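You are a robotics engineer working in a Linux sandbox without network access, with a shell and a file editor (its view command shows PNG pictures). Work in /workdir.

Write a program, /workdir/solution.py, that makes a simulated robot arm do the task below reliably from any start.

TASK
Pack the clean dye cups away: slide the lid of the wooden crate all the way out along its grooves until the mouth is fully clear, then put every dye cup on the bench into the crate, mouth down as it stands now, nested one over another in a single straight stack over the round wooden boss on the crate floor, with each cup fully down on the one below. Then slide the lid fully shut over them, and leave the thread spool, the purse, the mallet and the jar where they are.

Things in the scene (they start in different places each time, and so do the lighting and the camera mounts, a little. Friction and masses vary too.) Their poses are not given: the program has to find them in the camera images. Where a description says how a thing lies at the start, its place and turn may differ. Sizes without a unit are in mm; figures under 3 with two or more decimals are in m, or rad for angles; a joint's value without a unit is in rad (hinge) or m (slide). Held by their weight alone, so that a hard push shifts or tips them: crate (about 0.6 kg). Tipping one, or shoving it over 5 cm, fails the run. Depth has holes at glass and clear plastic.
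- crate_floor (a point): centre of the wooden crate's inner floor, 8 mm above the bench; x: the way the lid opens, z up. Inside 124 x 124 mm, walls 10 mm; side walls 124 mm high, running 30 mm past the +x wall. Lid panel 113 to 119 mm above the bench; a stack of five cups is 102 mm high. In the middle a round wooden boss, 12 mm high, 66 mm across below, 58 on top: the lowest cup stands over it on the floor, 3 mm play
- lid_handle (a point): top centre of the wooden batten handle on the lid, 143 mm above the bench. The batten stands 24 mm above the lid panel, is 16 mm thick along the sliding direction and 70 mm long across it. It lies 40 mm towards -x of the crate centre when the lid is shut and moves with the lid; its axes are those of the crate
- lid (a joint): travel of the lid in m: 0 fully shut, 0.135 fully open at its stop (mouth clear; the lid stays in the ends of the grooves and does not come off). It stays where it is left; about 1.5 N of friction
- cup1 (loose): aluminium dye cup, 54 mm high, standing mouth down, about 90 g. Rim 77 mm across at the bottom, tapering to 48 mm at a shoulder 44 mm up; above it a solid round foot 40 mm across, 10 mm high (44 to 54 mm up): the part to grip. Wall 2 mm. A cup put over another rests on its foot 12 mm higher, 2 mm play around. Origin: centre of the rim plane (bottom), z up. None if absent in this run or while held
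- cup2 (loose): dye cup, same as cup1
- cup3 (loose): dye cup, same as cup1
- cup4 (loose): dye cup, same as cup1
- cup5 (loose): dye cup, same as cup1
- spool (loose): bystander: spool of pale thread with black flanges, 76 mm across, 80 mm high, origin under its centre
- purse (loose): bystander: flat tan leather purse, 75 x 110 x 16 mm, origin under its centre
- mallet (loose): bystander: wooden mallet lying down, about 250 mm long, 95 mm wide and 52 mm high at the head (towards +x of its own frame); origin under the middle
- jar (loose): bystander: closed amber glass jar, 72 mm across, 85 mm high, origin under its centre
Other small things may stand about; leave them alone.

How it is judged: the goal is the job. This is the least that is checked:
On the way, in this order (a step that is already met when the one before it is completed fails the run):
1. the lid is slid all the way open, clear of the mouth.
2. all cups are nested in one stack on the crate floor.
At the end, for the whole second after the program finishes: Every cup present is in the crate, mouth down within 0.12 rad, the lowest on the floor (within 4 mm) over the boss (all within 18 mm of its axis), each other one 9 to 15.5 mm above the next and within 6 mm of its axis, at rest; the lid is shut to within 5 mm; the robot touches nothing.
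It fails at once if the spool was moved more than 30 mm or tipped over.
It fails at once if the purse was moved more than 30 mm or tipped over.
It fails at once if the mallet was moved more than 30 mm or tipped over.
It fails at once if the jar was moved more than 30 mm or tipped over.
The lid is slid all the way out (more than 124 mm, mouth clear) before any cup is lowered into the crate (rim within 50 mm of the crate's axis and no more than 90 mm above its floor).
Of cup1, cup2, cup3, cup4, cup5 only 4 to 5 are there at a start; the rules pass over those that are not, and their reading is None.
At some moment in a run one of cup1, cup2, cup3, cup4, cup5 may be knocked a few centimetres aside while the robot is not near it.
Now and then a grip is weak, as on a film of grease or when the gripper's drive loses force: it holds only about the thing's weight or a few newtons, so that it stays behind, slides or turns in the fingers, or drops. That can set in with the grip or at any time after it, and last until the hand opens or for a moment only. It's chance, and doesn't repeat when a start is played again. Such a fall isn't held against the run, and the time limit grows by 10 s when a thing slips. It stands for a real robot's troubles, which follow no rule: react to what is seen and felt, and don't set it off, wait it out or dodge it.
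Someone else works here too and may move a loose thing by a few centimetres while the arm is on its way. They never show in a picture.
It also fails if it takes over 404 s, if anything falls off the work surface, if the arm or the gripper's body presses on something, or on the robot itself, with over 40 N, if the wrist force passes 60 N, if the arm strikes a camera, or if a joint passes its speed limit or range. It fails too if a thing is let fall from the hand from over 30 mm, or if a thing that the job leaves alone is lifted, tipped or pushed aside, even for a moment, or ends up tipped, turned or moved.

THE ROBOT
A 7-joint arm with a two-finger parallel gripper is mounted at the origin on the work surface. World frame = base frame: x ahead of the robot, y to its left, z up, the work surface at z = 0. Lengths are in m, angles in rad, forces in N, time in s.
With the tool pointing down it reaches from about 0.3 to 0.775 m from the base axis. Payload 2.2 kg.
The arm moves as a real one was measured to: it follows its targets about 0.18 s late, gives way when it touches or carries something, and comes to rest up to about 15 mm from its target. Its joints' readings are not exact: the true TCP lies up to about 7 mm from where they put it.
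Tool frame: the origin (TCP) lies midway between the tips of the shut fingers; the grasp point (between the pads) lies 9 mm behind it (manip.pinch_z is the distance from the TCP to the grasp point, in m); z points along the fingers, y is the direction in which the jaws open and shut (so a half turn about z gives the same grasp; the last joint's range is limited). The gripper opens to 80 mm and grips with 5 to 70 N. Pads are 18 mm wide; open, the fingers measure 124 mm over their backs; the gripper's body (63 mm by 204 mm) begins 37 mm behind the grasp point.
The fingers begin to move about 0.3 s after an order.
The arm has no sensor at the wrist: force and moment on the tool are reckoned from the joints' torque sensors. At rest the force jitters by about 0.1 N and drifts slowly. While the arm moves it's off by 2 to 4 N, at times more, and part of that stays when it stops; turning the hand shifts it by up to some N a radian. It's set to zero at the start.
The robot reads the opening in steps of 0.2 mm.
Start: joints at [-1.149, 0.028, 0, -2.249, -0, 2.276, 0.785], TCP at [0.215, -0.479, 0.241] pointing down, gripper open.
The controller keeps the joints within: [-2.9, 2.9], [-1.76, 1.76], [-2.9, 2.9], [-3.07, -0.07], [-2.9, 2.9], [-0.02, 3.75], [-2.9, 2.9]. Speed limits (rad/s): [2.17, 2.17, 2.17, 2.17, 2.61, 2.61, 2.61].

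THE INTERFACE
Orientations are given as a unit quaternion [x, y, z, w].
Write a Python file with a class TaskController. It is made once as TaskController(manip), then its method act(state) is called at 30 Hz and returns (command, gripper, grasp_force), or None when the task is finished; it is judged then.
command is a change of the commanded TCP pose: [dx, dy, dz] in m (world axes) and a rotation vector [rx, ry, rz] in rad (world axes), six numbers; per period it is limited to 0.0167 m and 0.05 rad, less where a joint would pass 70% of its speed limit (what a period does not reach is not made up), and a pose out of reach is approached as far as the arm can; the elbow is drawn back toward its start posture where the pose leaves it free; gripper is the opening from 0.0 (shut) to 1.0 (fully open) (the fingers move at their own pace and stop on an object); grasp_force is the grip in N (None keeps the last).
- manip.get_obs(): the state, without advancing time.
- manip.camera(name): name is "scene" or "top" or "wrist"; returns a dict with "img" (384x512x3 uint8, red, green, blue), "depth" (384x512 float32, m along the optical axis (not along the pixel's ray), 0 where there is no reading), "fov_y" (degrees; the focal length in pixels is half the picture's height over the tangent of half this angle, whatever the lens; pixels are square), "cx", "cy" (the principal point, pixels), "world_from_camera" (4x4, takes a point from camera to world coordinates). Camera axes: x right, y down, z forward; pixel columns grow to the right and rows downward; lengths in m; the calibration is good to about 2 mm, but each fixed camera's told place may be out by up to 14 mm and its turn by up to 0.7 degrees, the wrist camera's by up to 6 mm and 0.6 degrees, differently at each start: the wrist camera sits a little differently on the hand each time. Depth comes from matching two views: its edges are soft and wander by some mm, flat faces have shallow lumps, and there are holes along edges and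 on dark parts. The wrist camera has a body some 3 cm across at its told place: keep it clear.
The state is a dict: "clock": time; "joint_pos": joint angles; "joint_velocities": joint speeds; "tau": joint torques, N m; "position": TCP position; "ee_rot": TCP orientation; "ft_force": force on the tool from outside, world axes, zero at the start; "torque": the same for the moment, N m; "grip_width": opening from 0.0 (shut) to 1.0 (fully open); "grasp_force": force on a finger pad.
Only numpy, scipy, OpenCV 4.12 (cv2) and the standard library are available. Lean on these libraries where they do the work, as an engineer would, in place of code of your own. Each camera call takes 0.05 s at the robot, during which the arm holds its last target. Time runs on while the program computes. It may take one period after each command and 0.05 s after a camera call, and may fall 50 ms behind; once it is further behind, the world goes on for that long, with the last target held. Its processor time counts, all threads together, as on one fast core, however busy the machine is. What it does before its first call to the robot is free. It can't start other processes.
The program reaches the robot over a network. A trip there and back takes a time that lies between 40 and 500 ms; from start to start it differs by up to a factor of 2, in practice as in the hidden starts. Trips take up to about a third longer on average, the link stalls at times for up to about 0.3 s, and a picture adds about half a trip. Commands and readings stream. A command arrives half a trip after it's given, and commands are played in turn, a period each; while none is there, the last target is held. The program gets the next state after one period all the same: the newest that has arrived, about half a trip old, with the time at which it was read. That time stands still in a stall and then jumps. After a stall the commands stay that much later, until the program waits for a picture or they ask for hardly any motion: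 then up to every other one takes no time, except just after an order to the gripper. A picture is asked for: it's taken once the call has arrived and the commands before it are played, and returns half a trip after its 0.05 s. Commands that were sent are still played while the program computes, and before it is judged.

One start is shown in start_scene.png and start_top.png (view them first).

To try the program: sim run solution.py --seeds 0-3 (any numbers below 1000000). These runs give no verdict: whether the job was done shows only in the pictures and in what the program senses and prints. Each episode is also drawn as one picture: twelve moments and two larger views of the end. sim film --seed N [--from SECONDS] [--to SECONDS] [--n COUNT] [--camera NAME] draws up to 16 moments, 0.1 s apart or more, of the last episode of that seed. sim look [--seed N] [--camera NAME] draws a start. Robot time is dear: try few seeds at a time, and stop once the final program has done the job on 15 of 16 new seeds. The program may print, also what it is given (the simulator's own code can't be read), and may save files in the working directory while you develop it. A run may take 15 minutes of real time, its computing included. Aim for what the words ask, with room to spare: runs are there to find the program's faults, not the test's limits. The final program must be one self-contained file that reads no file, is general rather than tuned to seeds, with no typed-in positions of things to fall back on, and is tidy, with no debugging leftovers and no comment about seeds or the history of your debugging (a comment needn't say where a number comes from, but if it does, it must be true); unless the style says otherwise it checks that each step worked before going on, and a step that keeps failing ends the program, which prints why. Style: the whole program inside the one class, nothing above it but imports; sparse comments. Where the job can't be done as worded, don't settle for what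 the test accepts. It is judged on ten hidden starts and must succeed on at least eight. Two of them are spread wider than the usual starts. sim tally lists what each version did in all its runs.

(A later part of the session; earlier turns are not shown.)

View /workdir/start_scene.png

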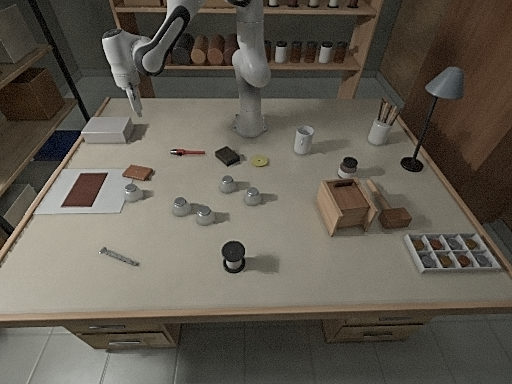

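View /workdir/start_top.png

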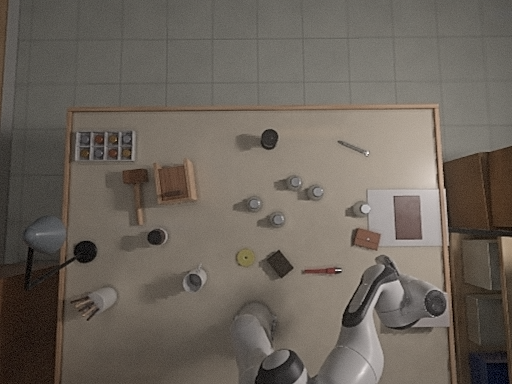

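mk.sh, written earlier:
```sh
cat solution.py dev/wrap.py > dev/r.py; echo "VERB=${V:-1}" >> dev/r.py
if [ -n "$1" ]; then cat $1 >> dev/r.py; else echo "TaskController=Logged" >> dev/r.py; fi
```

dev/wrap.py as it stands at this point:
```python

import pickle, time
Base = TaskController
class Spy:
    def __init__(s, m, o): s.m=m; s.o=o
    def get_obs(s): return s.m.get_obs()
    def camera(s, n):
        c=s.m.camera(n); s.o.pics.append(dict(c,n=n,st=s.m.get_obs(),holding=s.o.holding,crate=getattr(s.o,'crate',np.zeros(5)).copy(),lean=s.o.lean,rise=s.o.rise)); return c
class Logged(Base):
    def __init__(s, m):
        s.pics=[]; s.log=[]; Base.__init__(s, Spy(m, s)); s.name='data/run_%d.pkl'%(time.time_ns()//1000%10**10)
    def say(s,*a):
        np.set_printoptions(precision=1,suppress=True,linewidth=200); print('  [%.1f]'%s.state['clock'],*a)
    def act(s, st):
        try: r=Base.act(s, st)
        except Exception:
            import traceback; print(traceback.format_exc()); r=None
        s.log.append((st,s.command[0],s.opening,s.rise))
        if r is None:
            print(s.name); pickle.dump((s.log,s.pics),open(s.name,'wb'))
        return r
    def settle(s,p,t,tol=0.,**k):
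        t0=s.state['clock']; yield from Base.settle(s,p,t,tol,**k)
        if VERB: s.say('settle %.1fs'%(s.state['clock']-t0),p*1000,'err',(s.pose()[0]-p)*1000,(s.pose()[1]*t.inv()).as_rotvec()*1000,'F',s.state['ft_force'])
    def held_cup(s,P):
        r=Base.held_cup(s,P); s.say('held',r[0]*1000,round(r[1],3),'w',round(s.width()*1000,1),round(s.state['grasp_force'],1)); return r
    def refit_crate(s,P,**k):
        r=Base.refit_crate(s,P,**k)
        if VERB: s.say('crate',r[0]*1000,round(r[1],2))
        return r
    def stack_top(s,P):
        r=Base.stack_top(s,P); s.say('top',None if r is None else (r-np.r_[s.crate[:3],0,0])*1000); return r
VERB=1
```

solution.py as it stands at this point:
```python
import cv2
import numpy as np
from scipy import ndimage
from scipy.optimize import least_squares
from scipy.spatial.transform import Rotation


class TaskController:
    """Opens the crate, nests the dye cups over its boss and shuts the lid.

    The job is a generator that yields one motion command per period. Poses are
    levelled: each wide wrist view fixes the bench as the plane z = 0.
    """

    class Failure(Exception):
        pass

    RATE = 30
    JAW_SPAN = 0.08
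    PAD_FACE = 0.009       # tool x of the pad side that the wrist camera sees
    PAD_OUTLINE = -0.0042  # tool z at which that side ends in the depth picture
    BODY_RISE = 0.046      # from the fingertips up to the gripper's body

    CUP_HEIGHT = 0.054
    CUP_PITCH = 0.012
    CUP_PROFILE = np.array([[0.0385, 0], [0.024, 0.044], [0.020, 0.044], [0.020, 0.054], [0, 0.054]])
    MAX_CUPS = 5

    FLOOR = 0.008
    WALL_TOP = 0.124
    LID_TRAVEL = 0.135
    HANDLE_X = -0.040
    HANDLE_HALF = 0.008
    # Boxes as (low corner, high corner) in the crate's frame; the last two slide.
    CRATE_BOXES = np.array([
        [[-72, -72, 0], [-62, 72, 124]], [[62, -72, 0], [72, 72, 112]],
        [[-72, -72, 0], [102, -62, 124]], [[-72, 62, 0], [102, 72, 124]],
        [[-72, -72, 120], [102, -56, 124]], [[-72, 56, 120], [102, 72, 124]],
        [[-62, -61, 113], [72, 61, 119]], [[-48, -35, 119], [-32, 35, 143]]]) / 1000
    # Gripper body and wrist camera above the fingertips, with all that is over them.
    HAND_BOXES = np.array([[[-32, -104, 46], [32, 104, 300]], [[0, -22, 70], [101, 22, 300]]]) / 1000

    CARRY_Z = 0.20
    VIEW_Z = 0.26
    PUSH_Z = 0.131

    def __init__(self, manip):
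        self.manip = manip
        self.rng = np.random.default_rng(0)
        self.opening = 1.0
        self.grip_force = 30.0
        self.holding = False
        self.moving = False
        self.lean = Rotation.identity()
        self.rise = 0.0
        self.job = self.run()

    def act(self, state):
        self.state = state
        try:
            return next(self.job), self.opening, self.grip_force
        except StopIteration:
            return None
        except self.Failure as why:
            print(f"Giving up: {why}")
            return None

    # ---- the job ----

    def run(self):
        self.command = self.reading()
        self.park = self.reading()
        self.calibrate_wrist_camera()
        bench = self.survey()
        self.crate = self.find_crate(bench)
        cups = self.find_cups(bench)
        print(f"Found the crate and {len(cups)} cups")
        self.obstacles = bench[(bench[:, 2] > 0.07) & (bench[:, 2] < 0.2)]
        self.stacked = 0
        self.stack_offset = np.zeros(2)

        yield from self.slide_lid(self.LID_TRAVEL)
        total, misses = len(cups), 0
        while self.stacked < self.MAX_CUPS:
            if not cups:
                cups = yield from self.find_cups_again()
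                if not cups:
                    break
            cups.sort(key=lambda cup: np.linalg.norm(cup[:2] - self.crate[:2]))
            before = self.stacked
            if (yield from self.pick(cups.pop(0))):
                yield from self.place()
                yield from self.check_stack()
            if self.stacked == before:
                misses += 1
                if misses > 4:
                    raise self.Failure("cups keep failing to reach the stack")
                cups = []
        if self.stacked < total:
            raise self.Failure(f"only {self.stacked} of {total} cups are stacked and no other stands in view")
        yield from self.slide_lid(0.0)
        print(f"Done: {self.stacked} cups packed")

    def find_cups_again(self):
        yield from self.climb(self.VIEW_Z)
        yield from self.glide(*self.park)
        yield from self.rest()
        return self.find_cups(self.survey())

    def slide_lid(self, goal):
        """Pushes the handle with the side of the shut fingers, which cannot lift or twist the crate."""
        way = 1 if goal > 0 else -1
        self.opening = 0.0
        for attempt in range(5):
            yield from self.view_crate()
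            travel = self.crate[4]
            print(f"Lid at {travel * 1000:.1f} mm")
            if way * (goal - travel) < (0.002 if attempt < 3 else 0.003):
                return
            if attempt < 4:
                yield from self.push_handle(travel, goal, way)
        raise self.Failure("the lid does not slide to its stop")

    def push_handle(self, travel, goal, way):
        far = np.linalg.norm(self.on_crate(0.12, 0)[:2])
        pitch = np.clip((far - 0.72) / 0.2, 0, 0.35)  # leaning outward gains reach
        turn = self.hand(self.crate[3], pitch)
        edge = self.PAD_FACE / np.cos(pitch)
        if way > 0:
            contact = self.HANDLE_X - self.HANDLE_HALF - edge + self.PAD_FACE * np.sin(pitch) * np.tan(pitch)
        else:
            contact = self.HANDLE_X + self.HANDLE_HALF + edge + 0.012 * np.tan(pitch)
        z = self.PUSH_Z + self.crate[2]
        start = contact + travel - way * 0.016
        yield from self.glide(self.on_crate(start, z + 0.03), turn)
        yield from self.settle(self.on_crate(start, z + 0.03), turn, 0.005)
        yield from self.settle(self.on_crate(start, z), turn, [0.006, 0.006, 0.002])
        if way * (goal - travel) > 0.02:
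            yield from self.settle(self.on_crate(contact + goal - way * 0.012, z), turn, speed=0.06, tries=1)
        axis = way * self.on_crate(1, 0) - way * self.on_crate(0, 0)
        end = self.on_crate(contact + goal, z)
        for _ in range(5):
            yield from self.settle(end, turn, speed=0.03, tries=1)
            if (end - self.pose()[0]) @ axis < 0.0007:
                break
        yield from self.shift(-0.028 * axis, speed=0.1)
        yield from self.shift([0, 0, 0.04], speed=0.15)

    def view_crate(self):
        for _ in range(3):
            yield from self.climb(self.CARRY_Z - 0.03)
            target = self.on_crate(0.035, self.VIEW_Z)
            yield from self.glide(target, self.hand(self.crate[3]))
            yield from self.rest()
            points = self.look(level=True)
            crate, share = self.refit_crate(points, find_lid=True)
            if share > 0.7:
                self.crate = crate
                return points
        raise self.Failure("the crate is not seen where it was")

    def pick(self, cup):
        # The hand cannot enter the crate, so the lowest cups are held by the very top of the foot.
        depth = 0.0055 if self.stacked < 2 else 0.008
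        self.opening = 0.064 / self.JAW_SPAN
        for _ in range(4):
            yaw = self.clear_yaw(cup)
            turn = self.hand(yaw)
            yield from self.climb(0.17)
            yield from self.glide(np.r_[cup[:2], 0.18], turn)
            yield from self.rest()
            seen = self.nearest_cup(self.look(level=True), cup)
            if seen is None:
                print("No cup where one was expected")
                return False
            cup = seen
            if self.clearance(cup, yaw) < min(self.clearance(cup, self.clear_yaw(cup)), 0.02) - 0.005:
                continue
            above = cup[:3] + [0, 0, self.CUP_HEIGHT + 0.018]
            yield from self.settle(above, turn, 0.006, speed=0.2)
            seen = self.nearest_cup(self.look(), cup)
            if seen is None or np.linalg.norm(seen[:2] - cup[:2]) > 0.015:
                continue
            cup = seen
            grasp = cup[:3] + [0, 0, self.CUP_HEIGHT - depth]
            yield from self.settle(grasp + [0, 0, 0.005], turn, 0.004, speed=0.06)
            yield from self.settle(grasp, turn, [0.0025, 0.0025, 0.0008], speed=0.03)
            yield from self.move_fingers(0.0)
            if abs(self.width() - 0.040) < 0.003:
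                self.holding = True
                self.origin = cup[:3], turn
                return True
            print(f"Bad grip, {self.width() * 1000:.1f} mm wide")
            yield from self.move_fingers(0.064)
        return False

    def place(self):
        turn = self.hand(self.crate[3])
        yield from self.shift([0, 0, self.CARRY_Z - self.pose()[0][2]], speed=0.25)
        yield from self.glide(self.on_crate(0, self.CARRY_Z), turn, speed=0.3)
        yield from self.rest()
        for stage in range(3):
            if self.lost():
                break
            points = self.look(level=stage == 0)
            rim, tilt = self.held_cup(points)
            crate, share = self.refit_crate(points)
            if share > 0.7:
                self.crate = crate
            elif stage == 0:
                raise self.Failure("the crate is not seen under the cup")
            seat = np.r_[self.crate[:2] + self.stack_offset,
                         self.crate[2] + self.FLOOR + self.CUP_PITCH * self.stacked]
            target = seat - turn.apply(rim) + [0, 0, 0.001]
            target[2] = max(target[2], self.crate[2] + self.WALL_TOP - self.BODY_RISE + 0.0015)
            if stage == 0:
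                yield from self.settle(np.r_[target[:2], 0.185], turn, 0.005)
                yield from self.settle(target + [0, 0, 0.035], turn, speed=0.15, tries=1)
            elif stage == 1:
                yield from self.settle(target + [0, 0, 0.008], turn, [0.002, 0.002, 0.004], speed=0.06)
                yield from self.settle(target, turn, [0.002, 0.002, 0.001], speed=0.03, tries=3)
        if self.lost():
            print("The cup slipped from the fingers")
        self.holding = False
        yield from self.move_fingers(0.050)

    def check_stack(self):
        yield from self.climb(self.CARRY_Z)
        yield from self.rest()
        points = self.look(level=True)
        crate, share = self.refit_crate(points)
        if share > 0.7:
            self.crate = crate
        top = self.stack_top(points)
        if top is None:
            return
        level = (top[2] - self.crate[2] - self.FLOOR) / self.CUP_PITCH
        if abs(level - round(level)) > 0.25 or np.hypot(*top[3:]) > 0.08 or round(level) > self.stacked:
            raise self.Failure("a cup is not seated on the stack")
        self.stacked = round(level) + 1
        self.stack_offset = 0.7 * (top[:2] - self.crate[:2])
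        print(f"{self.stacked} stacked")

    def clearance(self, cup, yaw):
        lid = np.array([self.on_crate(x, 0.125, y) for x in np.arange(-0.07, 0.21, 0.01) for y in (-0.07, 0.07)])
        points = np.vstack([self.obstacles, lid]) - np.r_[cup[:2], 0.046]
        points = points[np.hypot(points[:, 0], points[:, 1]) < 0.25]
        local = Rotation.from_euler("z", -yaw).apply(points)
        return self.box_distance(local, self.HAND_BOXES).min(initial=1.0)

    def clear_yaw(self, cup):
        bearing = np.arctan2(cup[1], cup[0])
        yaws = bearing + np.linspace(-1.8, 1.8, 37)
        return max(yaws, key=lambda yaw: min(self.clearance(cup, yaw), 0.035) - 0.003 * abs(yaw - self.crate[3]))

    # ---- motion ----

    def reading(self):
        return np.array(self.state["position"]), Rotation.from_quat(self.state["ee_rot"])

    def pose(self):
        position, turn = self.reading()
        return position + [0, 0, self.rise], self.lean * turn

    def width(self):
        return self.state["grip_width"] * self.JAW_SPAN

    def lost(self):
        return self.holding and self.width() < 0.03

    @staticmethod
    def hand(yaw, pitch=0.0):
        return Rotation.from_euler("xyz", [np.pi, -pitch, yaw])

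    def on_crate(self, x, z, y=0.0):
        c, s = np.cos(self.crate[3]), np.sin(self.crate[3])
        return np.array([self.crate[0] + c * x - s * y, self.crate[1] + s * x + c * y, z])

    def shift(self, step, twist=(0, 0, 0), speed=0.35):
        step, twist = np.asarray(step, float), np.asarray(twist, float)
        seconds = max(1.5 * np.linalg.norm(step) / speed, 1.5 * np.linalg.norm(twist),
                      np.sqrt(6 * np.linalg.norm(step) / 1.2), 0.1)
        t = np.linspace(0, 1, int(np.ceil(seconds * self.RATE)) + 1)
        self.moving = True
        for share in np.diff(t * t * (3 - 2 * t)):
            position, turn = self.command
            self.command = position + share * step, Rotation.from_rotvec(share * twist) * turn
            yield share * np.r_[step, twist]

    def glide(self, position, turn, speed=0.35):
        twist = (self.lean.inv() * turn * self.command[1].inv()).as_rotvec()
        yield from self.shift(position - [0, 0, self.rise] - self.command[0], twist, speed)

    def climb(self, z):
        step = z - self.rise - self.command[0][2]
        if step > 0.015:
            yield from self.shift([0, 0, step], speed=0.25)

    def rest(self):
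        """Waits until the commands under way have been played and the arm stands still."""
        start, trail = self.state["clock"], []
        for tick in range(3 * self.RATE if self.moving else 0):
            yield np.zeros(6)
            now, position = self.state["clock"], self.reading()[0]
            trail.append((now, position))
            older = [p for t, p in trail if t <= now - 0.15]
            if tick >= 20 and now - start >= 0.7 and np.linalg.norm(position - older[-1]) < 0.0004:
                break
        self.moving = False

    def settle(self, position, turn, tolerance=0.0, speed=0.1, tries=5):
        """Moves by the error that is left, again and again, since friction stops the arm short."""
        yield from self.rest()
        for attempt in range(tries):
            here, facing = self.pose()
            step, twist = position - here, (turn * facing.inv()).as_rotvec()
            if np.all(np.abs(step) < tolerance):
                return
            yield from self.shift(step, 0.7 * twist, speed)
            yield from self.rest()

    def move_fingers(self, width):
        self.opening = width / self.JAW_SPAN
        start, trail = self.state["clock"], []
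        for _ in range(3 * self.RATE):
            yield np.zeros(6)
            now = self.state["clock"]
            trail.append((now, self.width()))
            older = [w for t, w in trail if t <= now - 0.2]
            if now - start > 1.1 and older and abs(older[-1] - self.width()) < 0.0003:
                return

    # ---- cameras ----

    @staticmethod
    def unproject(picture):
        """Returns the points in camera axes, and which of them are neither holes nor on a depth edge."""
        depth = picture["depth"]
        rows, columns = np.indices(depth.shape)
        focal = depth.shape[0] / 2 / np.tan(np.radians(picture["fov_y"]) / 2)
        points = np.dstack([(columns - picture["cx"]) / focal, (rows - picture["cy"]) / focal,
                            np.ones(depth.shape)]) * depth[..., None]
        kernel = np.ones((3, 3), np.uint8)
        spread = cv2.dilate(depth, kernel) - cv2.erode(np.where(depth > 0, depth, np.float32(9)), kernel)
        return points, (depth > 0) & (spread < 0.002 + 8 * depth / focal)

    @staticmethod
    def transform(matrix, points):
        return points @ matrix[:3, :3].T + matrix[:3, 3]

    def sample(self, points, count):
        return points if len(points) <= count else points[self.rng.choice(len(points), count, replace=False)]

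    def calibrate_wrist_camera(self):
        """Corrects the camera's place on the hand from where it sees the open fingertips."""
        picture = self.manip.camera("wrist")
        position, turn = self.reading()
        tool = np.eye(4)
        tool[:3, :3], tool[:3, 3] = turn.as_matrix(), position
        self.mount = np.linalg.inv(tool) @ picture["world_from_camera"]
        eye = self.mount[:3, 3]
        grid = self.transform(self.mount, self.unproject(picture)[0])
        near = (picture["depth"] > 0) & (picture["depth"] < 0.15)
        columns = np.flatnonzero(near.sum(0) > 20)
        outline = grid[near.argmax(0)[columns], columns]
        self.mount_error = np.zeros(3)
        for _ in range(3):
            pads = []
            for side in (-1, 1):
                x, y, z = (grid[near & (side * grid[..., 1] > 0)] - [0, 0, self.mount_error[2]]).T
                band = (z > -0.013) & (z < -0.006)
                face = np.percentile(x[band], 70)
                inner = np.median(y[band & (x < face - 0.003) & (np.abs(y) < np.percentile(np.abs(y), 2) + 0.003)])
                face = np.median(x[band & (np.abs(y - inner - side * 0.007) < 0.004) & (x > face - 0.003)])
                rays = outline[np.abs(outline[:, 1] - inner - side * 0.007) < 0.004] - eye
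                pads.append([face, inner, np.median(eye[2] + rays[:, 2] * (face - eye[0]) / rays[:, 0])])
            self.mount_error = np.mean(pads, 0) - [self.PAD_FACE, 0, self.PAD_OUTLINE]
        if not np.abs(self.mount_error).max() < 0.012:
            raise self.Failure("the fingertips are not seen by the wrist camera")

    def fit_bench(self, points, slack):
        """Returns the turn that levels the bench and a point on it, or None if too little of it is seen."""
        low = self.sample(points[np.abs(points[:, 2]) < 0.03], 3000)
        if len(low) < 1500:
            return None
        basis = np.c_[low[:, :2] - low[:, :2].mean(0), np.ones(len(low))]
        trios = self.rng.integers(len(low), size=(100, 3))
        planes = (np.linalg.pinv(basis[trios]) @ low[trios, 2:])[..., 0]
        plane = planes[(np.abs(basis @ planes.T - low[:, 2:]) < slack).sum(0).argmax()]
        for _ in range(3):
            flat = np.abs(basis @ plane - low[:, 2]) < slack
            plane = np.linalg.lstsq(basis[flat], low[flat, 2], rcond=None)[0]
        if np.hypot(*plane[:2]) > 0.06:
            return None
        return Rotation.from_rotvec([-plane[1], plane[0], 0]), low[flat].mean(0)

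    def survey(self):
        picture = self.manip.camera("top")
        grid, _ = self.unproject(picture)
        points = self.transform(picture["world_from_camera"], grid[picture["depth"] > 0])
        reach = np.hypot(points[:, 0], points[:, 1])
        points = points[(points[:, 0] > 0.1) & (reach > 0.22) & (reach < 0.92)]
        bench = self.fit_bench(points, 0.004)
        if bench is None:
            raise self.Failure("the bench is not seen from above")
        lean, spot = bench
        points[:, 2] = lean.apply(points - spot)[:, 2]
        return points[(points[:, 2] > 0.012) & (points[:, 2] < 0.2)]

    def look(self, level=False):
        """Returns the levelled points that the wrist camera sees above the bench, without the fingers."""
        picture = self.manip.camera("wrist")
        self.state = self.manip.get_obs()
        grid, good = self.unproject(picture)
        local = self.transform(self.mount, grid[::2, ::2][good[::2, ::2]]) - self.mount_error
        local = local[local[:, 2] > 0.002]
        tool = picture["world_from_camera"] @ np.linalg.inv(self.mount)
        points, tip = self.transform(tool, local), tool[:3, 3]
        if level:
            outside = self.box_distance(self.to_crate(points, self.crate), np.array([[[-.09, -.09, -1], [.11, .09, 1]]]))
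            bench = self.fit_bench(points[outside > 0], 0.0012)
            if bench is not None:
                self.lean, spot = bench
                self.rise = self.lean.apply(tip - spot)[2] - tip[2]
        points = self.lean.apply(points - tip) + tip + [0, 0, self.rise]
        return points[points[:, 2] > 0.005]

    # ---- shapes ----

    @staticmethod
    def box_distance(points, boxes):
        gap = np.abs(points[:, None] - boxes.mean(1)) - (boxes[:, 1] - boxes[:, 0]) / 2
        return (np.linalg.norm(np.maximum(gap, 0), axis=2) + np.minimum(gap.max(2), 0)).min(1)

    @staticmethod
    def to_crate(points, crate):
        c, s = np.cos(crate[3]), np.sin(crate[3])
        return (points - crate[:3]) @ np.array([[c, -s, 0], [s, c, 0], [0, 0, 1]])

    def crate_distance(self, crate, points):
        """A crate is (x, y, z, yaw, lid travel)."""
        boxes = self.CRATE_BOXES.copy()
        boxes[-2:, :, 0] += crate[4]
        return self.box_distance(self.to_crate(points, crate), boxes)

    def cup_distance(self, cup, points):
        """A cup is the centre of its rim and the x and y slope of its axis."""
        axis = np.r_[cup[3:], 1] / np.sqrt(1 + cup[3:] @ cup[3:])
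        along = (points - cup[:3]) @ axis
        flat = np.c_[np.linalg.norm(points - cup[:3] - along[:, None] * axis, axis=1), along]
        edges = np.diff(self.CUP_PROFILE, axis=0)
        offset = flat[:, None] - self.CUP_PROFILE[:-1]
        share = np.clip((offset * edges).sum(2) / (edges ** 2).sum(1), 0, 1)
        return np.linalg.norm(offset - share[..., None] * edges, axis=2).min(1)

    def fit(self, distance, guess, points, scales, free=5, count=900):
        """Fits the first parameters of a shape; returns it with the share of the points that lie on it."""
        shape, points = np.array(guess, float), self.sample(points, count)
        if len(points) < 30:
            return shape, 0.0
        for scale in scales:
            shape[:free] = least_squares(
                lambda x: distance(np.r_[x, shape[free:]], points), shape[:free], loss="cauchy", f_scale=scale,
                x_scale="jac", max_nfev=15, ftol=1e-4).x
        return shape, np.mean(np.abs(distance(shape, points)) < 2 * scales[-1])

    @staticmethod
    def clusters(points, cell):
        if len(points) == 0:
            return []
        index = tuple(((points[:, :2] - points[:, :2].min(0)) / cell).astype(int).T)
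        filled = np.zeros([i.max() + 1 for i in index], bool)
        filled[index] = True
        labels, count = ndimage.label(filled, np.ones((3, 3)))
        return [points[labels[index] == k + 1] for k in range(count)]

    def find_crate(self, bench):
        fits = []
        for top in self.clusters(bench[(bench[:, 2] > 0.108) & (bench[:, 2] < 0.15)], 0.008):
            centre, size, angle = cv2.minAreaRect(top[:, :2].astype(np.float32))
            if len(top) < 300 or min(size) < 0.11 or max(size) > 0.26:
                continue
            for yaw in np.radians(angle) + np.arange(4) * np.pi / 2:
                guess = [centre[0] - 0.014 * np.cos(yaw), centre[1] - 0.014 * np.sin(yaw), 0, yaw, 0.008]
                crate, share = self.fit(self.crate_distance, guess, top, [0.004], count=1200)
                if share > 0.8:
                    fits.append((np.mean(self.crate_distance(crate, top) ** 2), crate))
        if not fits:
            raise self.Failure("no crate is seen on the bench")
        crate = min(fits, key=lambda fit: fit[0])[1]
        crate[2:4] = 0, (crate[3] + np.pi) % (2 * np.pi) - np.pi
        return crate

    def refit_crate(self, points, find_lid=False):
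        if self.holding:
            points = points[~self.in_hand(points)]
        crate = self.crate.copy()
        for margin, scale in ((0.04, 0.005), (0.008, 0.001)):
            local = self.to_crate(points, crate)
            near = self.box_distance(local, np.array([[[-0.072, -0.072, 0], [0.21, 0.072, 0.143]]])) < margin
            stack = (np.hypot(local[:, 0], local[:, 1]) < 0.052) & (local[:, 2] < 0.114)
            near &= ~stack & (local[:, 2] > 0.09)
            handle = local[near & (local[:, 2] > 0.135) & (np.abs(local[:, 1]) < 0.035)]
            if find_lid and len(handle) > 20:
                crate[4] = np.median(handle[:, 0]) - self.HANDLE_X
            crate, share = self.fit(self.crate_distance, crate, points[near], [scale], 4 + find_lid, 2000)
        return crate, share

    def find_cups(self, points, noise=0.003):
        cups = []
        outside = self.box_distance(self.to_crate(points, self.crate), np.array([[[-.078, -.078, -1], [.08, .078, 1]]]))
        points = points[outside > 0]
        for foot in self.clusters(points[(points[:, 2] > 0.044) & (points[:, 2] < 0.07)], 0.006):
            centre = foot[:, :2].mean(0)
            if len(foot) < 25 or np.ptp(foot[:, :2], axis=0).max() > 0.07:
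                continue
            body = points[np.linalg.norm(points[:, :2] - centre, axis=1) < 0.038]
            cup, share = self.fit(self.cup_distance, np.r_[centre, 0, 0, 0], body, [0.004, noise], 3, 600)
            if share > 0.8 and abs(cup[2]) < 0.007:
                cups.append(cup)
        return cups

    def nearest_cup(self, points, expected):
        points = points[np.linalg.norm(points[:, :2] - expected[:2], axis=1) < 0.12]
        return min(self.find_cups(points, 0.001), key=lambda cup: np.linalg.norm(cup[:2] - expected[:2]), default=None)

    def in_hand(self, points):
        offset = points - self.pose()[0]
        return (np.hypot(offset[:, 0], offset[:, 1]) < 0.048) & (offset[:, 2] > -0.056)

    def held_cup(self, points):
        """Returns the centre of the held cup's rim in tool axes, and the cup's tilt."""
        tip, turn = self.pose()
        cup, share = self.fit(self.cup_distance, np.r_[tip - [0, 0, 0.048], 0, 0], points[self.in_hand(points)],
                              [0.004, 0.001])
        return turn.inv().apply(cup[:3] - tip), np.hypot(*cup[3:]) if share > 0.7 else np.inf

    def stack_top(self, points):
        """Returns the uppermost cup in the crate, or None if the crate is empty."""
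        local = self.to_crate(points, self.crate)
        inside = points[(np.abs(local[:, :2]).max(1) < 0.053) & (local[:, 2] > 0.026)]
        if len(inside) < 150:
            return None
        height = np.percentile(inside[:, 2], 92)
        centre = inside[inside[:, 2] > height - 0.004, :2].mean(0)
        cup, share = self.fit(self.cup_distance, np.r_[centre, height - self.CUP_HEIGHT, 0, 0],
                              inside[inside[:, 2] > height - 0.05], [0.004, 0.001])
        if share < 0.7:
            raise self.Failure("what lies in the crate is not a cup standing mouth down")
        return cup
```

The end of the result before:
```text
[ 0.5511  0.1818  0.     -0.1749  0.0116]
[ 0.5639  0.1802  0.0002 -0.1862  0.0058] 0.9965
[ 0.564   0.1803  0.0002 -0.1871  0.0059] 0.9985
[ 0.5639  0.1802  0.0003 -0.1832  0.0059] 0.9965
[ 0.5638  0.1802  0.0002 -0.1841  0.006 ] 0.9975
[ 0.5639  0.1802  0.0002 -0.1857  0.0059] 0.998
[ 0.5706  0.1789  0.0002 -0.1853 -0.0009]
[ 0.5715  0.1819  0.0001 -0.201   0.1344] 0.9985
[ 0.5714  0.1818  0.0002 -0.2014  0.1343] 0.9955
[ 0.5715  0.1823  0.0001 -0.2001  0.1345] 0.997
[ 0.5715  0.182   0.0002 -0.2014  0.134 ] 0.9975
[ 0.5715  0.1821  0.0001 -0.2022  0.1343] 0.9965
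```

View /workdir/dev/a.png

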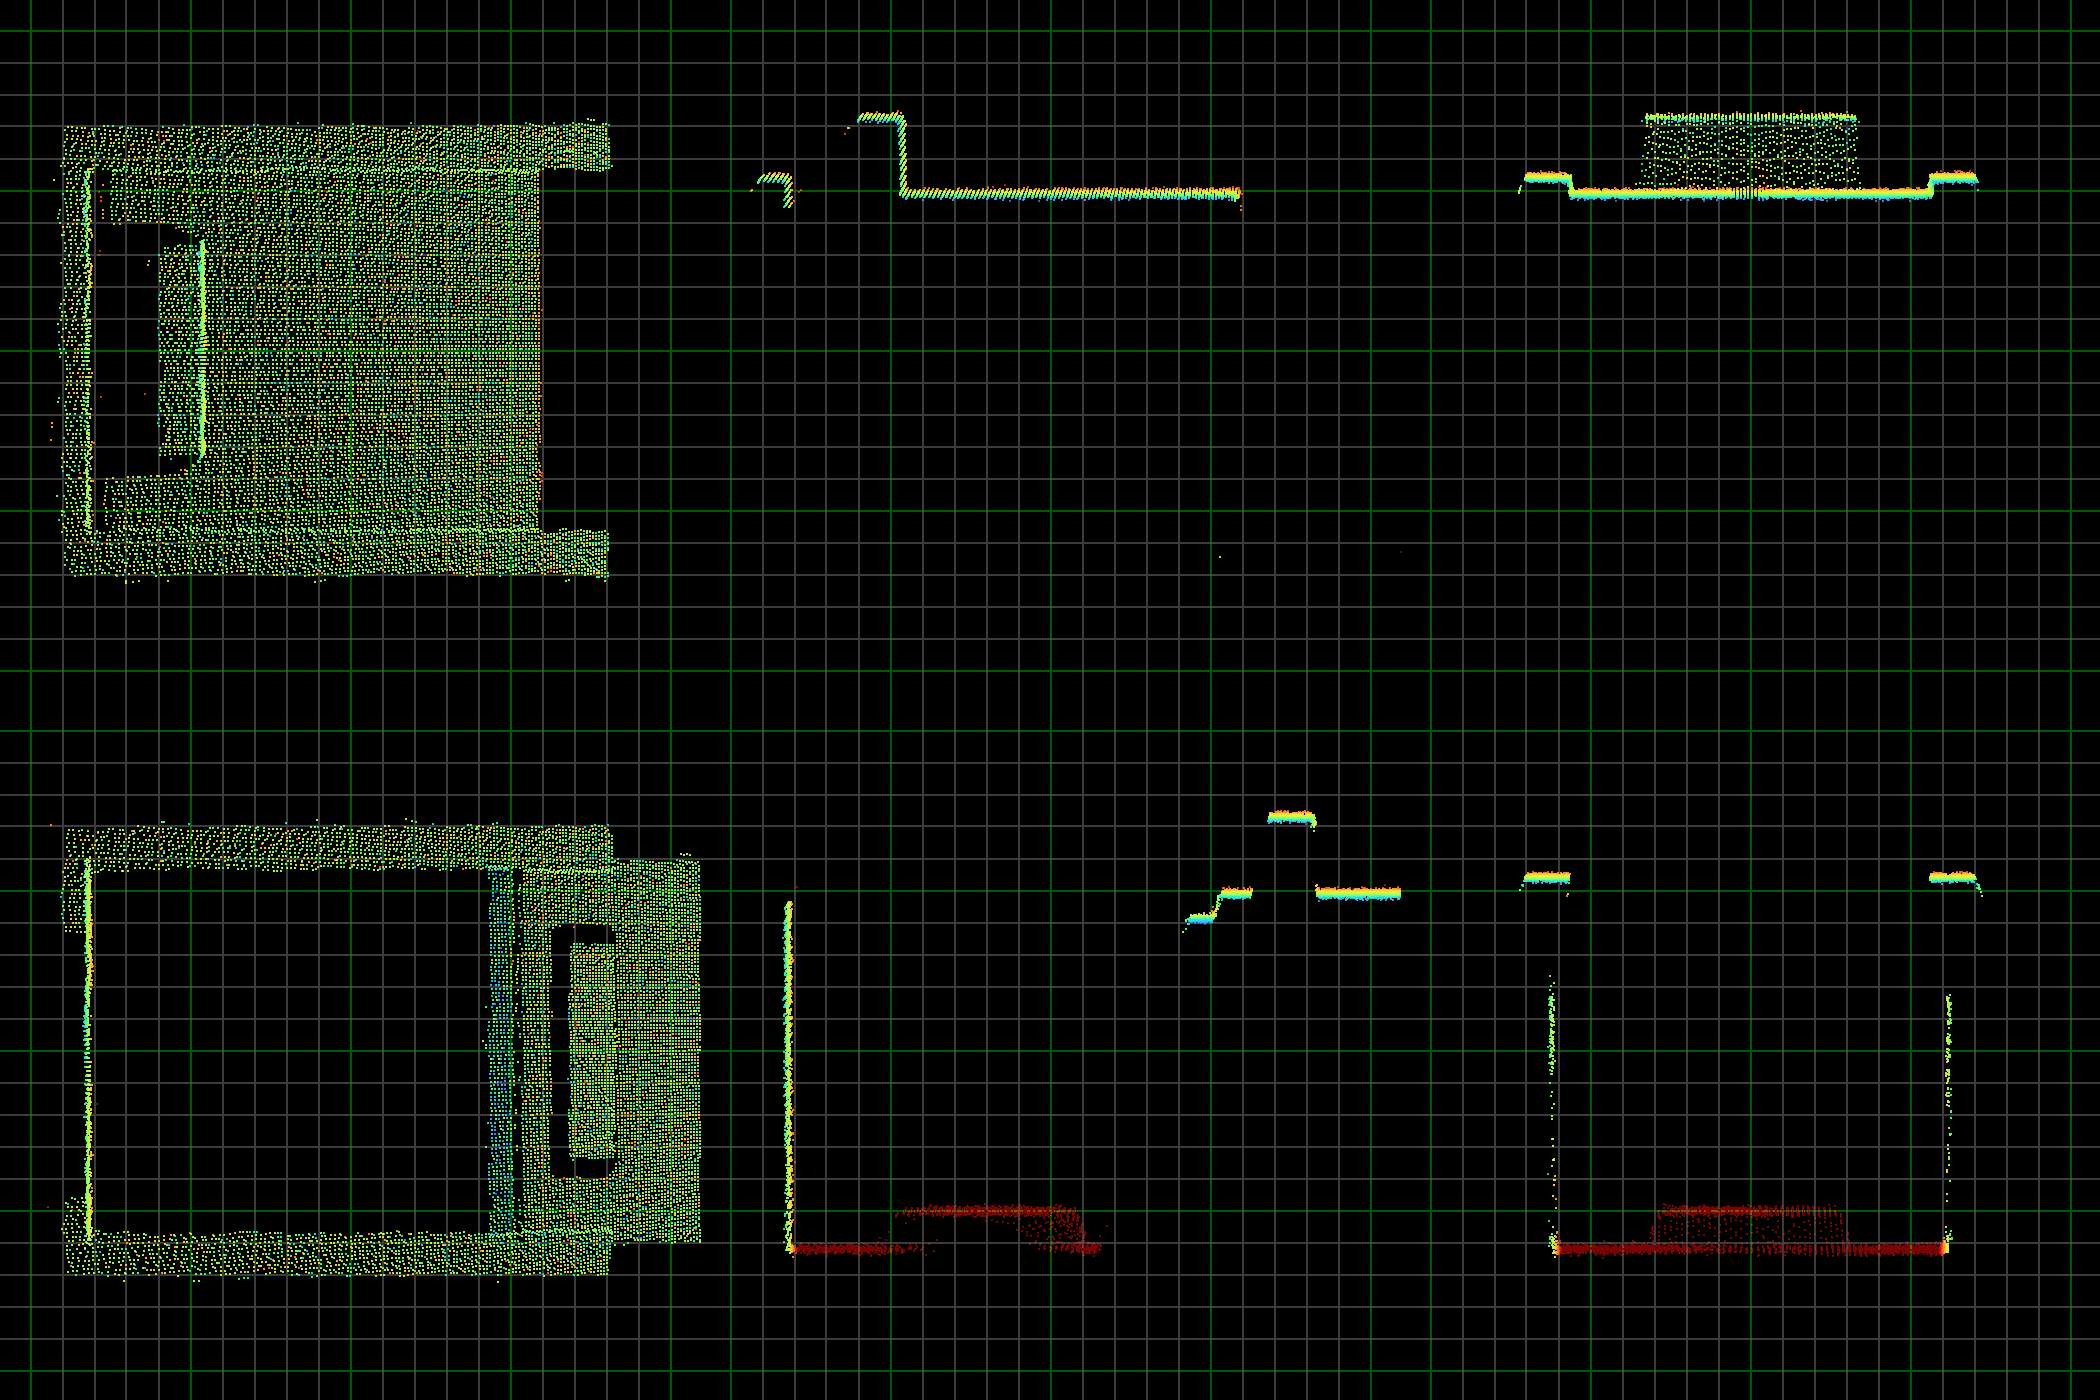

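```bash
cd /workdir; python3 - <<'E'
s=open('solution.py').read()
def rep(a,b):
    global s
    assert a in s,a
    s=s.replace(a,b)
def between(a,b,new):
    global s
    i=s.index(a);j=s.index(b,i);s=s[:i]+new+s[j:]
rep("[72, 72, 112]]","[72, 72, 111.5]]")
between("    def run(self):","    def slide_lid",'''    def run(self):
        self.command = self.park = self.reading()
        self.calibrate_wrist_camera()
        self.survey()
        self.crate = self.find_crate(self.things)
        cups = self.find_cups(self.things)
        total = len(cups)
        print(f"Found the crate and {total} cups")

        setbacks = 0
        while self.stacked < self.MAX_CUPS:
            cups = cups or (yield from self.find_cups_again())
            if not cups:
                break
            cups.sort(key=lambda cup: np.linalg.norm(cup[:2] - self.crate[:2]))
            needed = 0.005 if self.lid_open else 0.02
            hidden = [cup for cup in cups if self.under_lid(cup, needed)]
            if hidden:
                worked = yield from self.move_aside(hidden[0])
                cups = []
            else:
                if not self.lid_open:
                    yield from self.slide_lid(self.LID_TRAVEL)
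                worked = yield from self.pack(cups.pop(0))
            if hidden or not worked:
                setbacks += 1
                cups = []
            if setbacks > 6:
                raise self.Failure("cups keep failing to reach the stack")
        if self.stacked < max(total, 1):
            raise self.Failure(f"{self.stacked} of {total} cups are stacked and no other stands in view")
        yield from self.slide_lid(0.0)
        print(f"Done: {self.stacked} cups packed")

    def pack(self, cup):
        before = self.stacked
        if (yield from self.pick(cup)):
            yield from self.place()
            yield from self.check_stack()
        return self.stacked > before

    def move_aside(self, cup):
        """Sets a cup that the open lid would cover down on a free spot nearby."""
        print("Moving a cup out from under the lid's path")
        if self.lid_open:
            yield from self.slide_lid(0.0)
        others = self.things[np.linalg.norm(self.things[:, :2] - cup[:2], axis=1) > 0.045, :2]
        steps = np.arange(-0.2, 0.21, 0.02)
        spots = sorted((cup[:2] + [x, y] for x in steps for y in steps), key=lambda p: np.linalg.norm(p - cup[:2]))
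        for spot in spots:
            if (0.38 < np.linalg.norm(spot) < 0.72 and np.linalg.norm(others - spot, axis=1).min() > 0.06
                    and self.best_yaw(spot, self.LID_TRAVEL)[1] > 0.03):
                if (yield from self.pick(cup)):
                    yield from self.set_down(spot)
                return
        raise self.Failure("there is no free spot for a cup that stands in the lid's path")

    def find_cups_again(self):
        yield from self.climb(self.CARRY_Z)
        yield from self.glide(*self.park)
        yield from self.rest()
        self.survey()
        return self.find_cups(self.things)

''')
rep("worked = yield from self.move_aside(hidden[0])\n                cups = []\n","yield from self.move_aside(hidden[0])\n")
rep("""else 0.003):
                return
""","""else 0.003):
                self.lid_open = way > 0
                return
""")
rep("""        self.moving = False
        self.lean""","""        self.moving = False
        self.lid_open = False
        self.stacked = 0
        self.stack_offset = np.zeros(2)
        self.lean""")
between("    def view_crate","    # ---- motion",'''    def view_crate(self):
        for _ in range(3):
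            yield from self.climb(self.CARRY_Z - 0.03)
            yield from self.glide(self.on_crate(0.02 + 0.1 * self.crate[4], self.VIEW_Z), self.hand(self.crate[3]))
            yield from self.rest()
            if self.track_crate(self.look(level=True), find_lid=True):
                return
        raise self.Failure("the crate is not seen where it was")

    def pick(self, cup):
        """Grips a cup by its foot and lifts it just off the bench; returns whether it hangs straight."""
        # The hand cannot enter the crate, so the lowest cups are held by the very top of the foot.
        depth = 0.0055 if self.stacked < 2 else 0.008
        self.opening = 0.064 / self.JAW_SPAN
        for _ in range(4):
            yaw = self.best_yaw(cup, self.crate[4])[0]
            turn = self.hand(yaw)
            yield from self.climb(0.18)
            yield from self.glide(np.r_[cup[:2], 0.18], turn)
            yield from self.rest()
            cup = self.nearest_cup(self.look(level=True), cup)
            if cup is None:
                print("No cup where one was expected")
                return False
            room = self.best_yaw(cup, self.crate[4])[1]
            if room < 0.002:
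                print("No room for the hand at a cup")
                return False
            if self.clearance(cup, yaw, self.crate[4]) < min(room, 0.025) - 0.003:
                continue
            yield from self.settle(cup[:3] + [0, 0, self.CUP_HEIGHT + 0.018], turn, 0.006, speed=0.2)
            seen = self.nearest_cup(self.look(), cup)
            if seen is None or np.linalg.norm(seen[:2] - cup[:2]) > 0.008:
                continue
            cup = seen
            grasp = cup[:3] + [0, 0, self.CUP_HEIGHT - depth]
            yield from self.settle(grasp + [0, 0, 0.005], turn, 0.004, speed=0.06)
            yield from self.settle(grasp, turn, [0.003, 0.003, 0.0008], speed=0.03)
            if np.abs(self.pose()[0] - grasp).max() > 0.005:
                continue
            yield from self.move_fingers(0.0)
            self.holding = abs(self.width() - 0.039) < 0.003
            if self.holding:
                self.picked_at = cup[:2]
                yield from self.shift([0, 0, 0.025], speed=0.15)
                yield from self.rest()
                rim, tilt = self.held_cup(self.look())
                if tilt < 0.08 and rim[2] < self.CUP_HEIGHT - 0.0025:
                    return True
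                if not self.lost():
                    yield from self.shift([0, 0, -0.022], speed=0.06)
                    yield from self.rest()
            print("The grip did not hold")
            self.holding = False
            yield from self.move_fingers(0.064)
        return False

    def place(self):
        turn = self.hand(self.crate[3])
        for _ in range(3):
            yield from self.climb(self.CARRY_Z)
            yield from self.glide(self.on_crate(0, self.CARRY_Z), turn, speed=0.3)
            yield from self.rest()
            points = self.look(level=True)
            if not self.track_crate(points):
                continue
            target = self.release_point(points, turn)
            if target is None:
                break
            if not (yield from self.settle(np.r_[target[:2], 0.185], turn, 0.005)):
                continue
            yield from self.settle(target + [0, 0, 0.035], turn, speed=0.15, tries=1)
            target = self.release_point(self.look(), turn)
            if target is None:
                break
            yield from self.settle(target + [0, 0, 0.008], turn, [0.002, 0.002, 0.004], speed=0.06)
            yield from self.settle(target, turn, [0.002, 0.002, 0.001], speed=0.03, tries=3)
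            if self.lost() or np.all(np.abs(self.pose()[0] - target) < [0.004, 0.004, 0.003]):
                self.holding = False
                yield from self.move_fingers(0.050)
                return
        if self.lost():
            print("The cup slipped from the fingers")
            self.holding = False
        else:
            print("The cup cannot be lowered straight onto the stack; setting it down again")
            yield from self.set_down(self.picked_at)

    def release_point(self, points, turn):
        """Where the fingertips bring the held cup onto the stack, or as near as the walls let the hand come."""
        rim, tilt = self.held_cup(points)
        if tilt > 0.1:
            return None
        seat = self.crate[:3] + np.r_[self.stack_offset, self.FLOOR + self.CUP_PITCH * self.stacked + 0.001]
        target = seat - turn.apply(rim)
        target[2] = max(target[2], self.crate[2] + self.WALL_TOP - self.BODY_RISE + 0.001)
        return target

    def set_down(self, spot):
        turn = self.hand(self.best_yaw(spot, self.crate[4])[0])
        yield from self.climb(self.CARRY_Z)
        yield from self.glide(np.r_[spot, self.CARRY_Z], turn, speed=0.3)
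        yield from self.rest()
        rim, tilt = self.held_cup(self.look(level=True))
        if not self.lost():
            height = rim[2] + self.CUP_PROFILE[0, 0] * min(tilt, 0.3) + 0.002
            yield from self.settle(np.r_[spot, height + 0.015], turn, 0.006, speed=0.15)
            yield from self.settle(np.r_[spot, height], turn, [0.006, 0.006, 0.002], speed=0.04, tries=2)
        self.holding = False
        yield from self.move_fingers(0.064)

    def check_stack(self):
        self.opening = 0.050 / self.JAW_SPAN
        yield from self.climb(self.CARRY_Z)
        yield from self.glide(self.on_crate(0, self.CARRY_Z), self.hand(self.crate[3]))
        yield from self.rest()
        points = self.look(level=True)
        self.track_crate(points)
        top = self.stack_top(points)
        if top is None:
            return
        level = (top[2] - self.crate[2] - self.FLOOR) / self.CUP_PITCH
        if abs(level - round(level)) > 0.25 or np.hypot(*top[3:]) > 0.08 or round(level) > self.stacked:
            raise self.Failure("a cup is not seated on the stack")
        self.stacked = round(level) + 1
        self.stack_offset = 0.5 * (top[:2] - self.crate[:2])
        print(f"{self.stacked} stacked")

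    # ---- room for the hand ----

    def crate_outline(self, travel):
        """Points on the top edges of the crate and its lid."""
        t = np.linspace(0, 1, 30)
        edges = [[self.on_crate(x, z, y) for x, y in zip(*np.broadcast_arrays(xs, ys))] for xs, ys, z in (
            (-0.072, 0.144 * t - 0.072, 0.124), (0.072 + travel, 0.122 * t - 0.061, 0.119),
            (0.174 * t - 0.072, -0.072, 0.124), (0.174 * t - 0.072, 0.072, 0.124),
            ((0.072 + travel) * t, -0.061, 0.119), ((0.072 + travel) * t, 0.061, 0.119))]
        return np.vstack(edges)

    def clearance(self, spot, yaw, travel):
        """Room around the hand when it grips a cup standing at spot."""
        tall = self.things[self.things[:, 2] > 0.07]
        tall = tall[self.box_distance(self.to_crate(tall, self.crate), self.CRATE_ZONE) > 0.015]
        points = np.vstack([tall, self.crate_outline(travel)]) - np.r_[spot[:2], 0.046]
        points = points[np.hypot(points[:, 0], points[:, 1]) < 0.2]
        if len(points) == 0:
            return 0.1
        return self.box_distance(self.to_crate(points, [0, 0, 0, yaw]), self.HAND_BOXES).min()

    def best_yaw(self, spot, travel):
        yaws = np.arctan2(spot[1], spot[0]) + np.linspace(-1.95, 1.95, 40)
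        room = np.array([self.clearance(spot, yaw, travel) for yaw in yaws])
        best = np.argmax(np.minimum(room, 0.035) - 0.003 * np.abs(yaws - self.crate[3]))
        return yaws[best], room[best]

    def under_lid(self, cup, needed):
        """Whether the open lid keeps the hand from a cup, or the cup from being lifted."""
        lid = self.CRATE_BOXES[-2:-1] + [self.LID_TRAVEL, 0, 0]
        gap = self.box_distance(self.to_crate(np.r_[cup[:2], 0.116][None], self.crate), lid)[0]
        if gap > 0.13:
            return False
        room = self.best_yaw(cup, self.LID_TRAVEL)[1]
        return gap - self.CUP_PROFILE[0, 0] < needed or room < min(needed, self.best_yaw(cup, 0)[1] - 0.002)

''')
rep("""    # Gripper body and""","""    CRATE_ZONE = np.array([[[-72, -72, -1000], [207, 72, 1000]]]) / 1000
    # Gripper body and""")
between("        yield from self.rest()\n        for attempt in range(tries)","    def move_fingers",'''        yield from self.rest()
        for attempt in range(tries + 1):
            here, facing = self.pose()
            step, twist = position - here, (turn * facing.inv()).as_rotvec()
            if np.all(np.abs(step) < tolerance):
                return True
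            if attempt == tries or np.linalg.norm(self.state["ft_force"]) > self.FORCE_LIMIT:
                return False
            yield from self.shift(step, 0.7 * twist, speed)
            yield from self.rest()

''')
rep("    CARRY_Z = 0.20\n    VIEW_Z = 0.26\n","    FORCE_LIMIT = 15.0\n    CARRY_Z = 0.20\n    VIEW_Z = 0.27\n")
rep("        return points[(points[:, 2] > 0.012) & (points[:, 2] < 0.2)]","        self.things = points[(points[:, 2] > 0.012) & (points[:, 2] < 0.2)]")
between("    def refit_crate","    def find_cups(",'''    def track_crate(self, points, find_lid=False):
        """Refines the crate's pose from a wrist view; returns whether the view bears it out."""
        if self.holding:
            points = points[~self.in_hand(points)]
        local = self.to_crate(points, self.crate)
        stack = (np.hypot(local[:, 0], local[:, 1]) < 0.052) & (local[:, 2] < 0.114)
        inner = (np.abs(local[:, :2]).max(1) < 0.068) & (local[:, 2] > 0.03)
        near = (self.box_distance(local, self.CRATE_ZONE) < 0.02) & ((local[:, 2] > 0.1) | inner) & ~stack
        handle = local[near & (local[:, 2] > 0.135) & (np.abs(local[:, 1]) < 0.035)]
        guess = self.crate.copy()
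        if find_lid and len(handle) > 20:
            guess[4] = np.median(handle[:, 0]) - self.HANDLE_X
        points = self.sample(points[near], 2500)
        fits = []
        # A thin wall also fits by its wrong face, so several starts are tried.
        for x, y in ((0, 0), (-0.008, 0), (0.008, 0), (0, -0.008), (0, 0.008), (-0.016, 0), (0.016, 0)):
            start = np.r_[self.on_crate(x, 0, y), guess[3], guess[4] - x * find_lid]
            fits.append(self.fit(self.crate_distance, start, points, [0.004, 0.001], 4 + find_lid, 2500))
            if fits[-1][1] > 0.99:
                break
        crate, share = max(fits, key=lambda fit: fit[1])
        if share > 0.8:
            self.crate = crate
        return share > 0.8

''')
rep("""        tip, turn = self.pose()
        cup, share""","""        tip, turn = self.pose()
        cup, share""")
rep("if share > 0.7 else np.inf","if share > 0.7 and not self.lost() else np.inf")
open('solution.py','w').write(s)
w=open('dev/wrap.py').read()
w=w.replace("t0=s.state['clock']; yield from Base.settle(s,p,t,tol,**k)","t0=s.state['clock']; ok=yield from Base.settle(s,p,t,tol,**k)")
w=w.replace("if VERB: s.say('settle","if VERB or (not ok and k.get('tries')!=1): s.say(ok,'settle").replace("s.state['ft_force'])\n","s.state['ft_force'])\n        return ok\n")
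i=w.index("    def refit_crate");j=w.index("    def stack_top")
w=w[:i]+'''    def track_crate(s,P,**k):
        r=Base.track_crate(s,P,**k)
        if VERB or k or not r: s.say('crate',s.crate*1000,r,round(s.sh,3))
        return r
    def fit(s,*a,**k):
        r=Base.fit(s,*a,**k); s.sh=r[1]; return r
    def move_fingers(s,w):
        if w==.05: s.say('release z',round(s.pose()[0][2]*1000,1),'fall',round((s.pose()[0][2]-s.rim[2]-.008-.012*s.stacked)*1000,1),'xy',(s.pose()[0]+s.pose()[1].apply(s.rim)-s.crate[:3])[:2]*1000,'F',s.state['ft_force'])
        yield from Base.move_fingers(s,w)
'''+w[j:]
w=w.replace("r=Base.held_cup(s,P); s.say('held'","r=Base.held_cup(s,P); s.rim=r[0]\n        if VERB or r[1]>.03: s.say('held'").replace("'grasp_force'],1)); return r","'grasp_force'],1))\n        return r")
open('dev/wrap.py','w').write(w)
E
V=0 sh mk.sh; sim run dev/r.py --seeds 0,2,11,14
```

```text
seed 0: ran (177.22 s, 2.56 s of it while the program computed)
  peaks (forces smoothed over 0.04 s; joint_speed as a share of its limit): {'wrist_N': 2.87, 'joint_speed': 0.4}; upsets: ['cup2 knocked at 41.4 s']
  printed:
    Found the crate and 5 cups
      [6.6] crate [ 629.6  125.4    0.2 -298.5   16. ] True 0.996
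    Lid at 16.0 mm
      [20.6] crate [ 629.3  125.1    0.1 -290.9  133.6] True 0.996
    Lid at 133.6 mm
      [45.8] release z 79.4 fall 22.5 xy [-1.4 -0.3] F [-8.  -1.  -1.4]
      [49.1] top [-3.  -0.6  8.5 -7.2 -5.4]
    1 stacked
      [72.1] release z 79.7 fall 10.6 xy [-2.7 -0.5] F [-6.7 -2.4 -1.3]
      [75.6] top [-2.7 -2.  20.4 -4.9 -0.8]
    2 stacked
      [99.2] release z 80.8 fall 1.7 xy [-2.6 -1. ] F [-5.6 -0.5 -0.8]
      [102.6] top [-2.7 -1.9 32.4 -8.   3.7]
    3 stacked
      [127.8] release z 92.7 fall 2.0 xy [-2.4 -1. ] F [-6.7 -1.1 -0.9]
      [131.2] top [-2.9 -1.9 44.5 -3.8  2.3]
    4 stacked
      [155.5] release z 104.4 fall 1.6 xy [-2.6 -1.1] F [-4.8  1.2 -1.7]
      [158.9] top [-3.  -1.8 56.4 -8.6  1. ]
    5 stacked
      [161.2] crate [ 629.2  125.4    0.1 -290.5  134.9] True 0.998
    Lid at 134.9 mm
      [175.5] crate [ 629.1  125.2    0.2 -288.8    1.2] True 0.998
    Lid at 1.2 mm
    Done: 5 cups packed
    data/run_6990869831.pkl
seed 2: ran (206.98 s, 2.68 s of it while the program computed)
  peaks (forces smoothed over 0.04 s; joint_speed as a share of its limit): {'wrist_N': 2.91, 'joint_speed': 0.38}; upsets: ['cup1 was moved 19 mm at 30.7 s', 'cup5 knocked at 46.1 s']
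  printed:
    Found the crate and 5 cups
      [7.4] crate [ 599.1  289.1   -0.1 -259.7   12. ] True 0.999
    Lid at 12.0 mm
      [21.5] crate [ 599.5  288.8   -0.2 -255.3  134.3] True 0.997
    Lid at 134.3 mm
      [46.3] release z 79.3 fall 21.8 xy [-1.2 -0.5] F [ 1.3  0.3 -1.6]
      [49.8] top [-0.8 -2.6  8.5 -4.1 -3.8]
    1 stacked
      [65.6] held [ 0.2 -0.4 48. ] inf w 0.5 0.0
    The cup slipped from the fingers
      [67.0] top [-0.8 -2.8  8.5 -9.   3.1]
    1 stacked
      [98.0] release z 79.3 fall 10.6 xy [-1.6 -1.7] F [-1.8  0.2 -1. ]
      [101.5] top [-1.6 -2.8 20.6 -5.  -6.9]
    2 stacked
      [126.7] release z 80.6 fall 1.4 xy [-1.9 -1.9] F [ 0.2  2.1 -1.4]
      [130.2] top [-1.9 -2.8 32.6 -8.7 -2.8]
    3 stacked
      [155.8] release z 92.5 fall 1.7 xy [-1.2 -1.4] F [-0.2  1.1  1.7]
      [159.3] top [-1.1 -2.2 44.4 -6.6  0.3]
    4 stacked
      [184.9] release z 104.9 fall 1.7 xy [-0.8 -1.1] F [0.  1.3 0.4]
      [188.3] top [-0.9 -1.8 56.5 -5.5 -0.8]
    5 stacked
      [190.7] crate [ 599.7  289.1   -0.2 -257.1  135.8] True 0.996
    Lid at 135.8 mm
      [205.2] crate [ 600.   288.9   -0.1 -256.     1.9] True 0.998
    Lid at 1.9 mm
    Done: 5 cups packed
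    data/run_6991050661.pkl
seed 11: ran (186.48 s, 2.44 s of it while the program computed)
  peaks (forces smoothed over 0.04 s; joint_speed as a share of its limit): {'wrist_N': 3.19, 'joint_speed': 0.31}; upsets: ['cup4 knocked at 20.1 s']
  printed:
    Found the crate and 5 cups
      [6.0] crate [ 477.   147.5    0.  -285.8    2.6] True 0.997
    Lid at 2.6 mm
      [18.9] crate [ 483.5  149.3   -0.1 -296.7  131.8] True 0.997
    Lid at 131.8 mm
      [28.2] crate [ 483.9  149.2   -0.1 -299.6  134.6] True 0.994
    Lid at 134.6 mm
      [51.5] release z 79.1 fall 21.8 xy [-0.1 -1. ] F [ 1.2 -0.7 -0.3]
      [55.2] top [-0.  -1.   8.5 -1.1 -4.2]
    1 stacked
      [79.5] release z 78.6 fall 9.2 xy [ 0.8 -1. ] F [0.4 0.5 1.2]
      [83.2] top [ 0.4 -2.  20.4 -4.2  0.2]
    2 stacked
      [107.2] release z 79.6 fall 0.6 xy [-0.2 -1.9] F [2.1 1.3 1.2]
      [110.9] top [-0.5 -3.1 32.6  1.1  3.6]
    3 stacked
      [136.1] release z 92.8 fall 1.7 xy [-1.2 -2.3] F [1.9 0.7 1.1]
      [139.7] top [-1.5 -3.5 44.5 -4.3 -8. ]
    4 stacked
      [165.8] release z 104.5 fall 1.6 xy [-0.6 -2.2] F [1.7 1.1 1.2]
      [169.3] top [-1.1 -3.  56.4 -2.8 -3.6]
    5 stacked
      [171.5] crate [ 483.9  149.3   -0.1 -297.5  134. ] True 0.998
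    Lid at 134.0 mm
      [184.7] crate [ 483.9  149.1   -0.  -296.6   -0.3] True 0.998
    Lid at -0.3 mm
    Done: 5 cups packed
    data/run_6991029090.pkl
seed 14: ran (173.93 s, 2.22 s of it while the program computed)
  peaks (forces smoothed over 0.04 s; joint_speed as a share of its limit): {'wrist_N': 2.44, 'joint_speed': 0.43}; upsets: ['cup4 knocked at 41.2 s']
  printed:
    Found the crate and 5 cups
      [6.7] crate [610.5 189.5   0.  124.2  13. ] True 0.999
    Lid at 13.0 mm
      [20.8] crate [611.5 190.4   0.1 119.6 134.4] True 0.996
    Lid at 134.4 mm
      [45.5] release z 79.5 fall 22.0 xy [-1.2 -0.4] F [ 0.5  3.  -0.9]
      [48.8] top [ -0.1  -0.9   8.6   4.8 -11.4]
    1 stacked
      [71.1] release z 78.8 fall 9.1 xy [-0.9 -0.6] F [ 1.6 -0.5 -0.8]
      [74.3] top [-1.1 -1.5 20.6 -0.1 -3.6]
    2 stacked
      [98.6] release z 80.8 fall 1.5 xy [-1.7 -1.1] F [-0.2  1.1 -1.9]
      [102.1] top [-1.8 -1.7 32.4 -3.5 -2.5]
    3 stacked
      [125.2] release z 92.6 fall 1.5 xy [-1.8 -0.9] F [ 1.5  0.6 -2.4]
      [128.6] top [-1.9 -1.4 44.6  0.5 -6.3]
    4 stacked
      [152.2] release z 104.9 fall 1.8 xy [-1.2 -0.6] F [-0.1  2.8 -0.3]
      [155.5] top [-1.3 -1.5 56.3 -3.2  4.7]
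    5 stacked
      [158.0] crate [611.6 190.3  -0.  120.2 133.6] True 0.996
    Lid at 133.6 mm
      [172.2] crate [611.2 190.3   0.  120.9   0.9] True 0.998
    Lid at 0.9 mm
    Done: 5 cups packed
    data/run_6990876001.pkl
seed 0 drawn, picture: /workdir/pics/film_24_0.png
seed 2 drawn, picture: /workdir/pics/film_24_2.png
seed 11 drawn, picture: /workdir/pics/film_24_11.png
seed 14 drawn, picture: /workdir/pics/film_24_14.png
4 run
```

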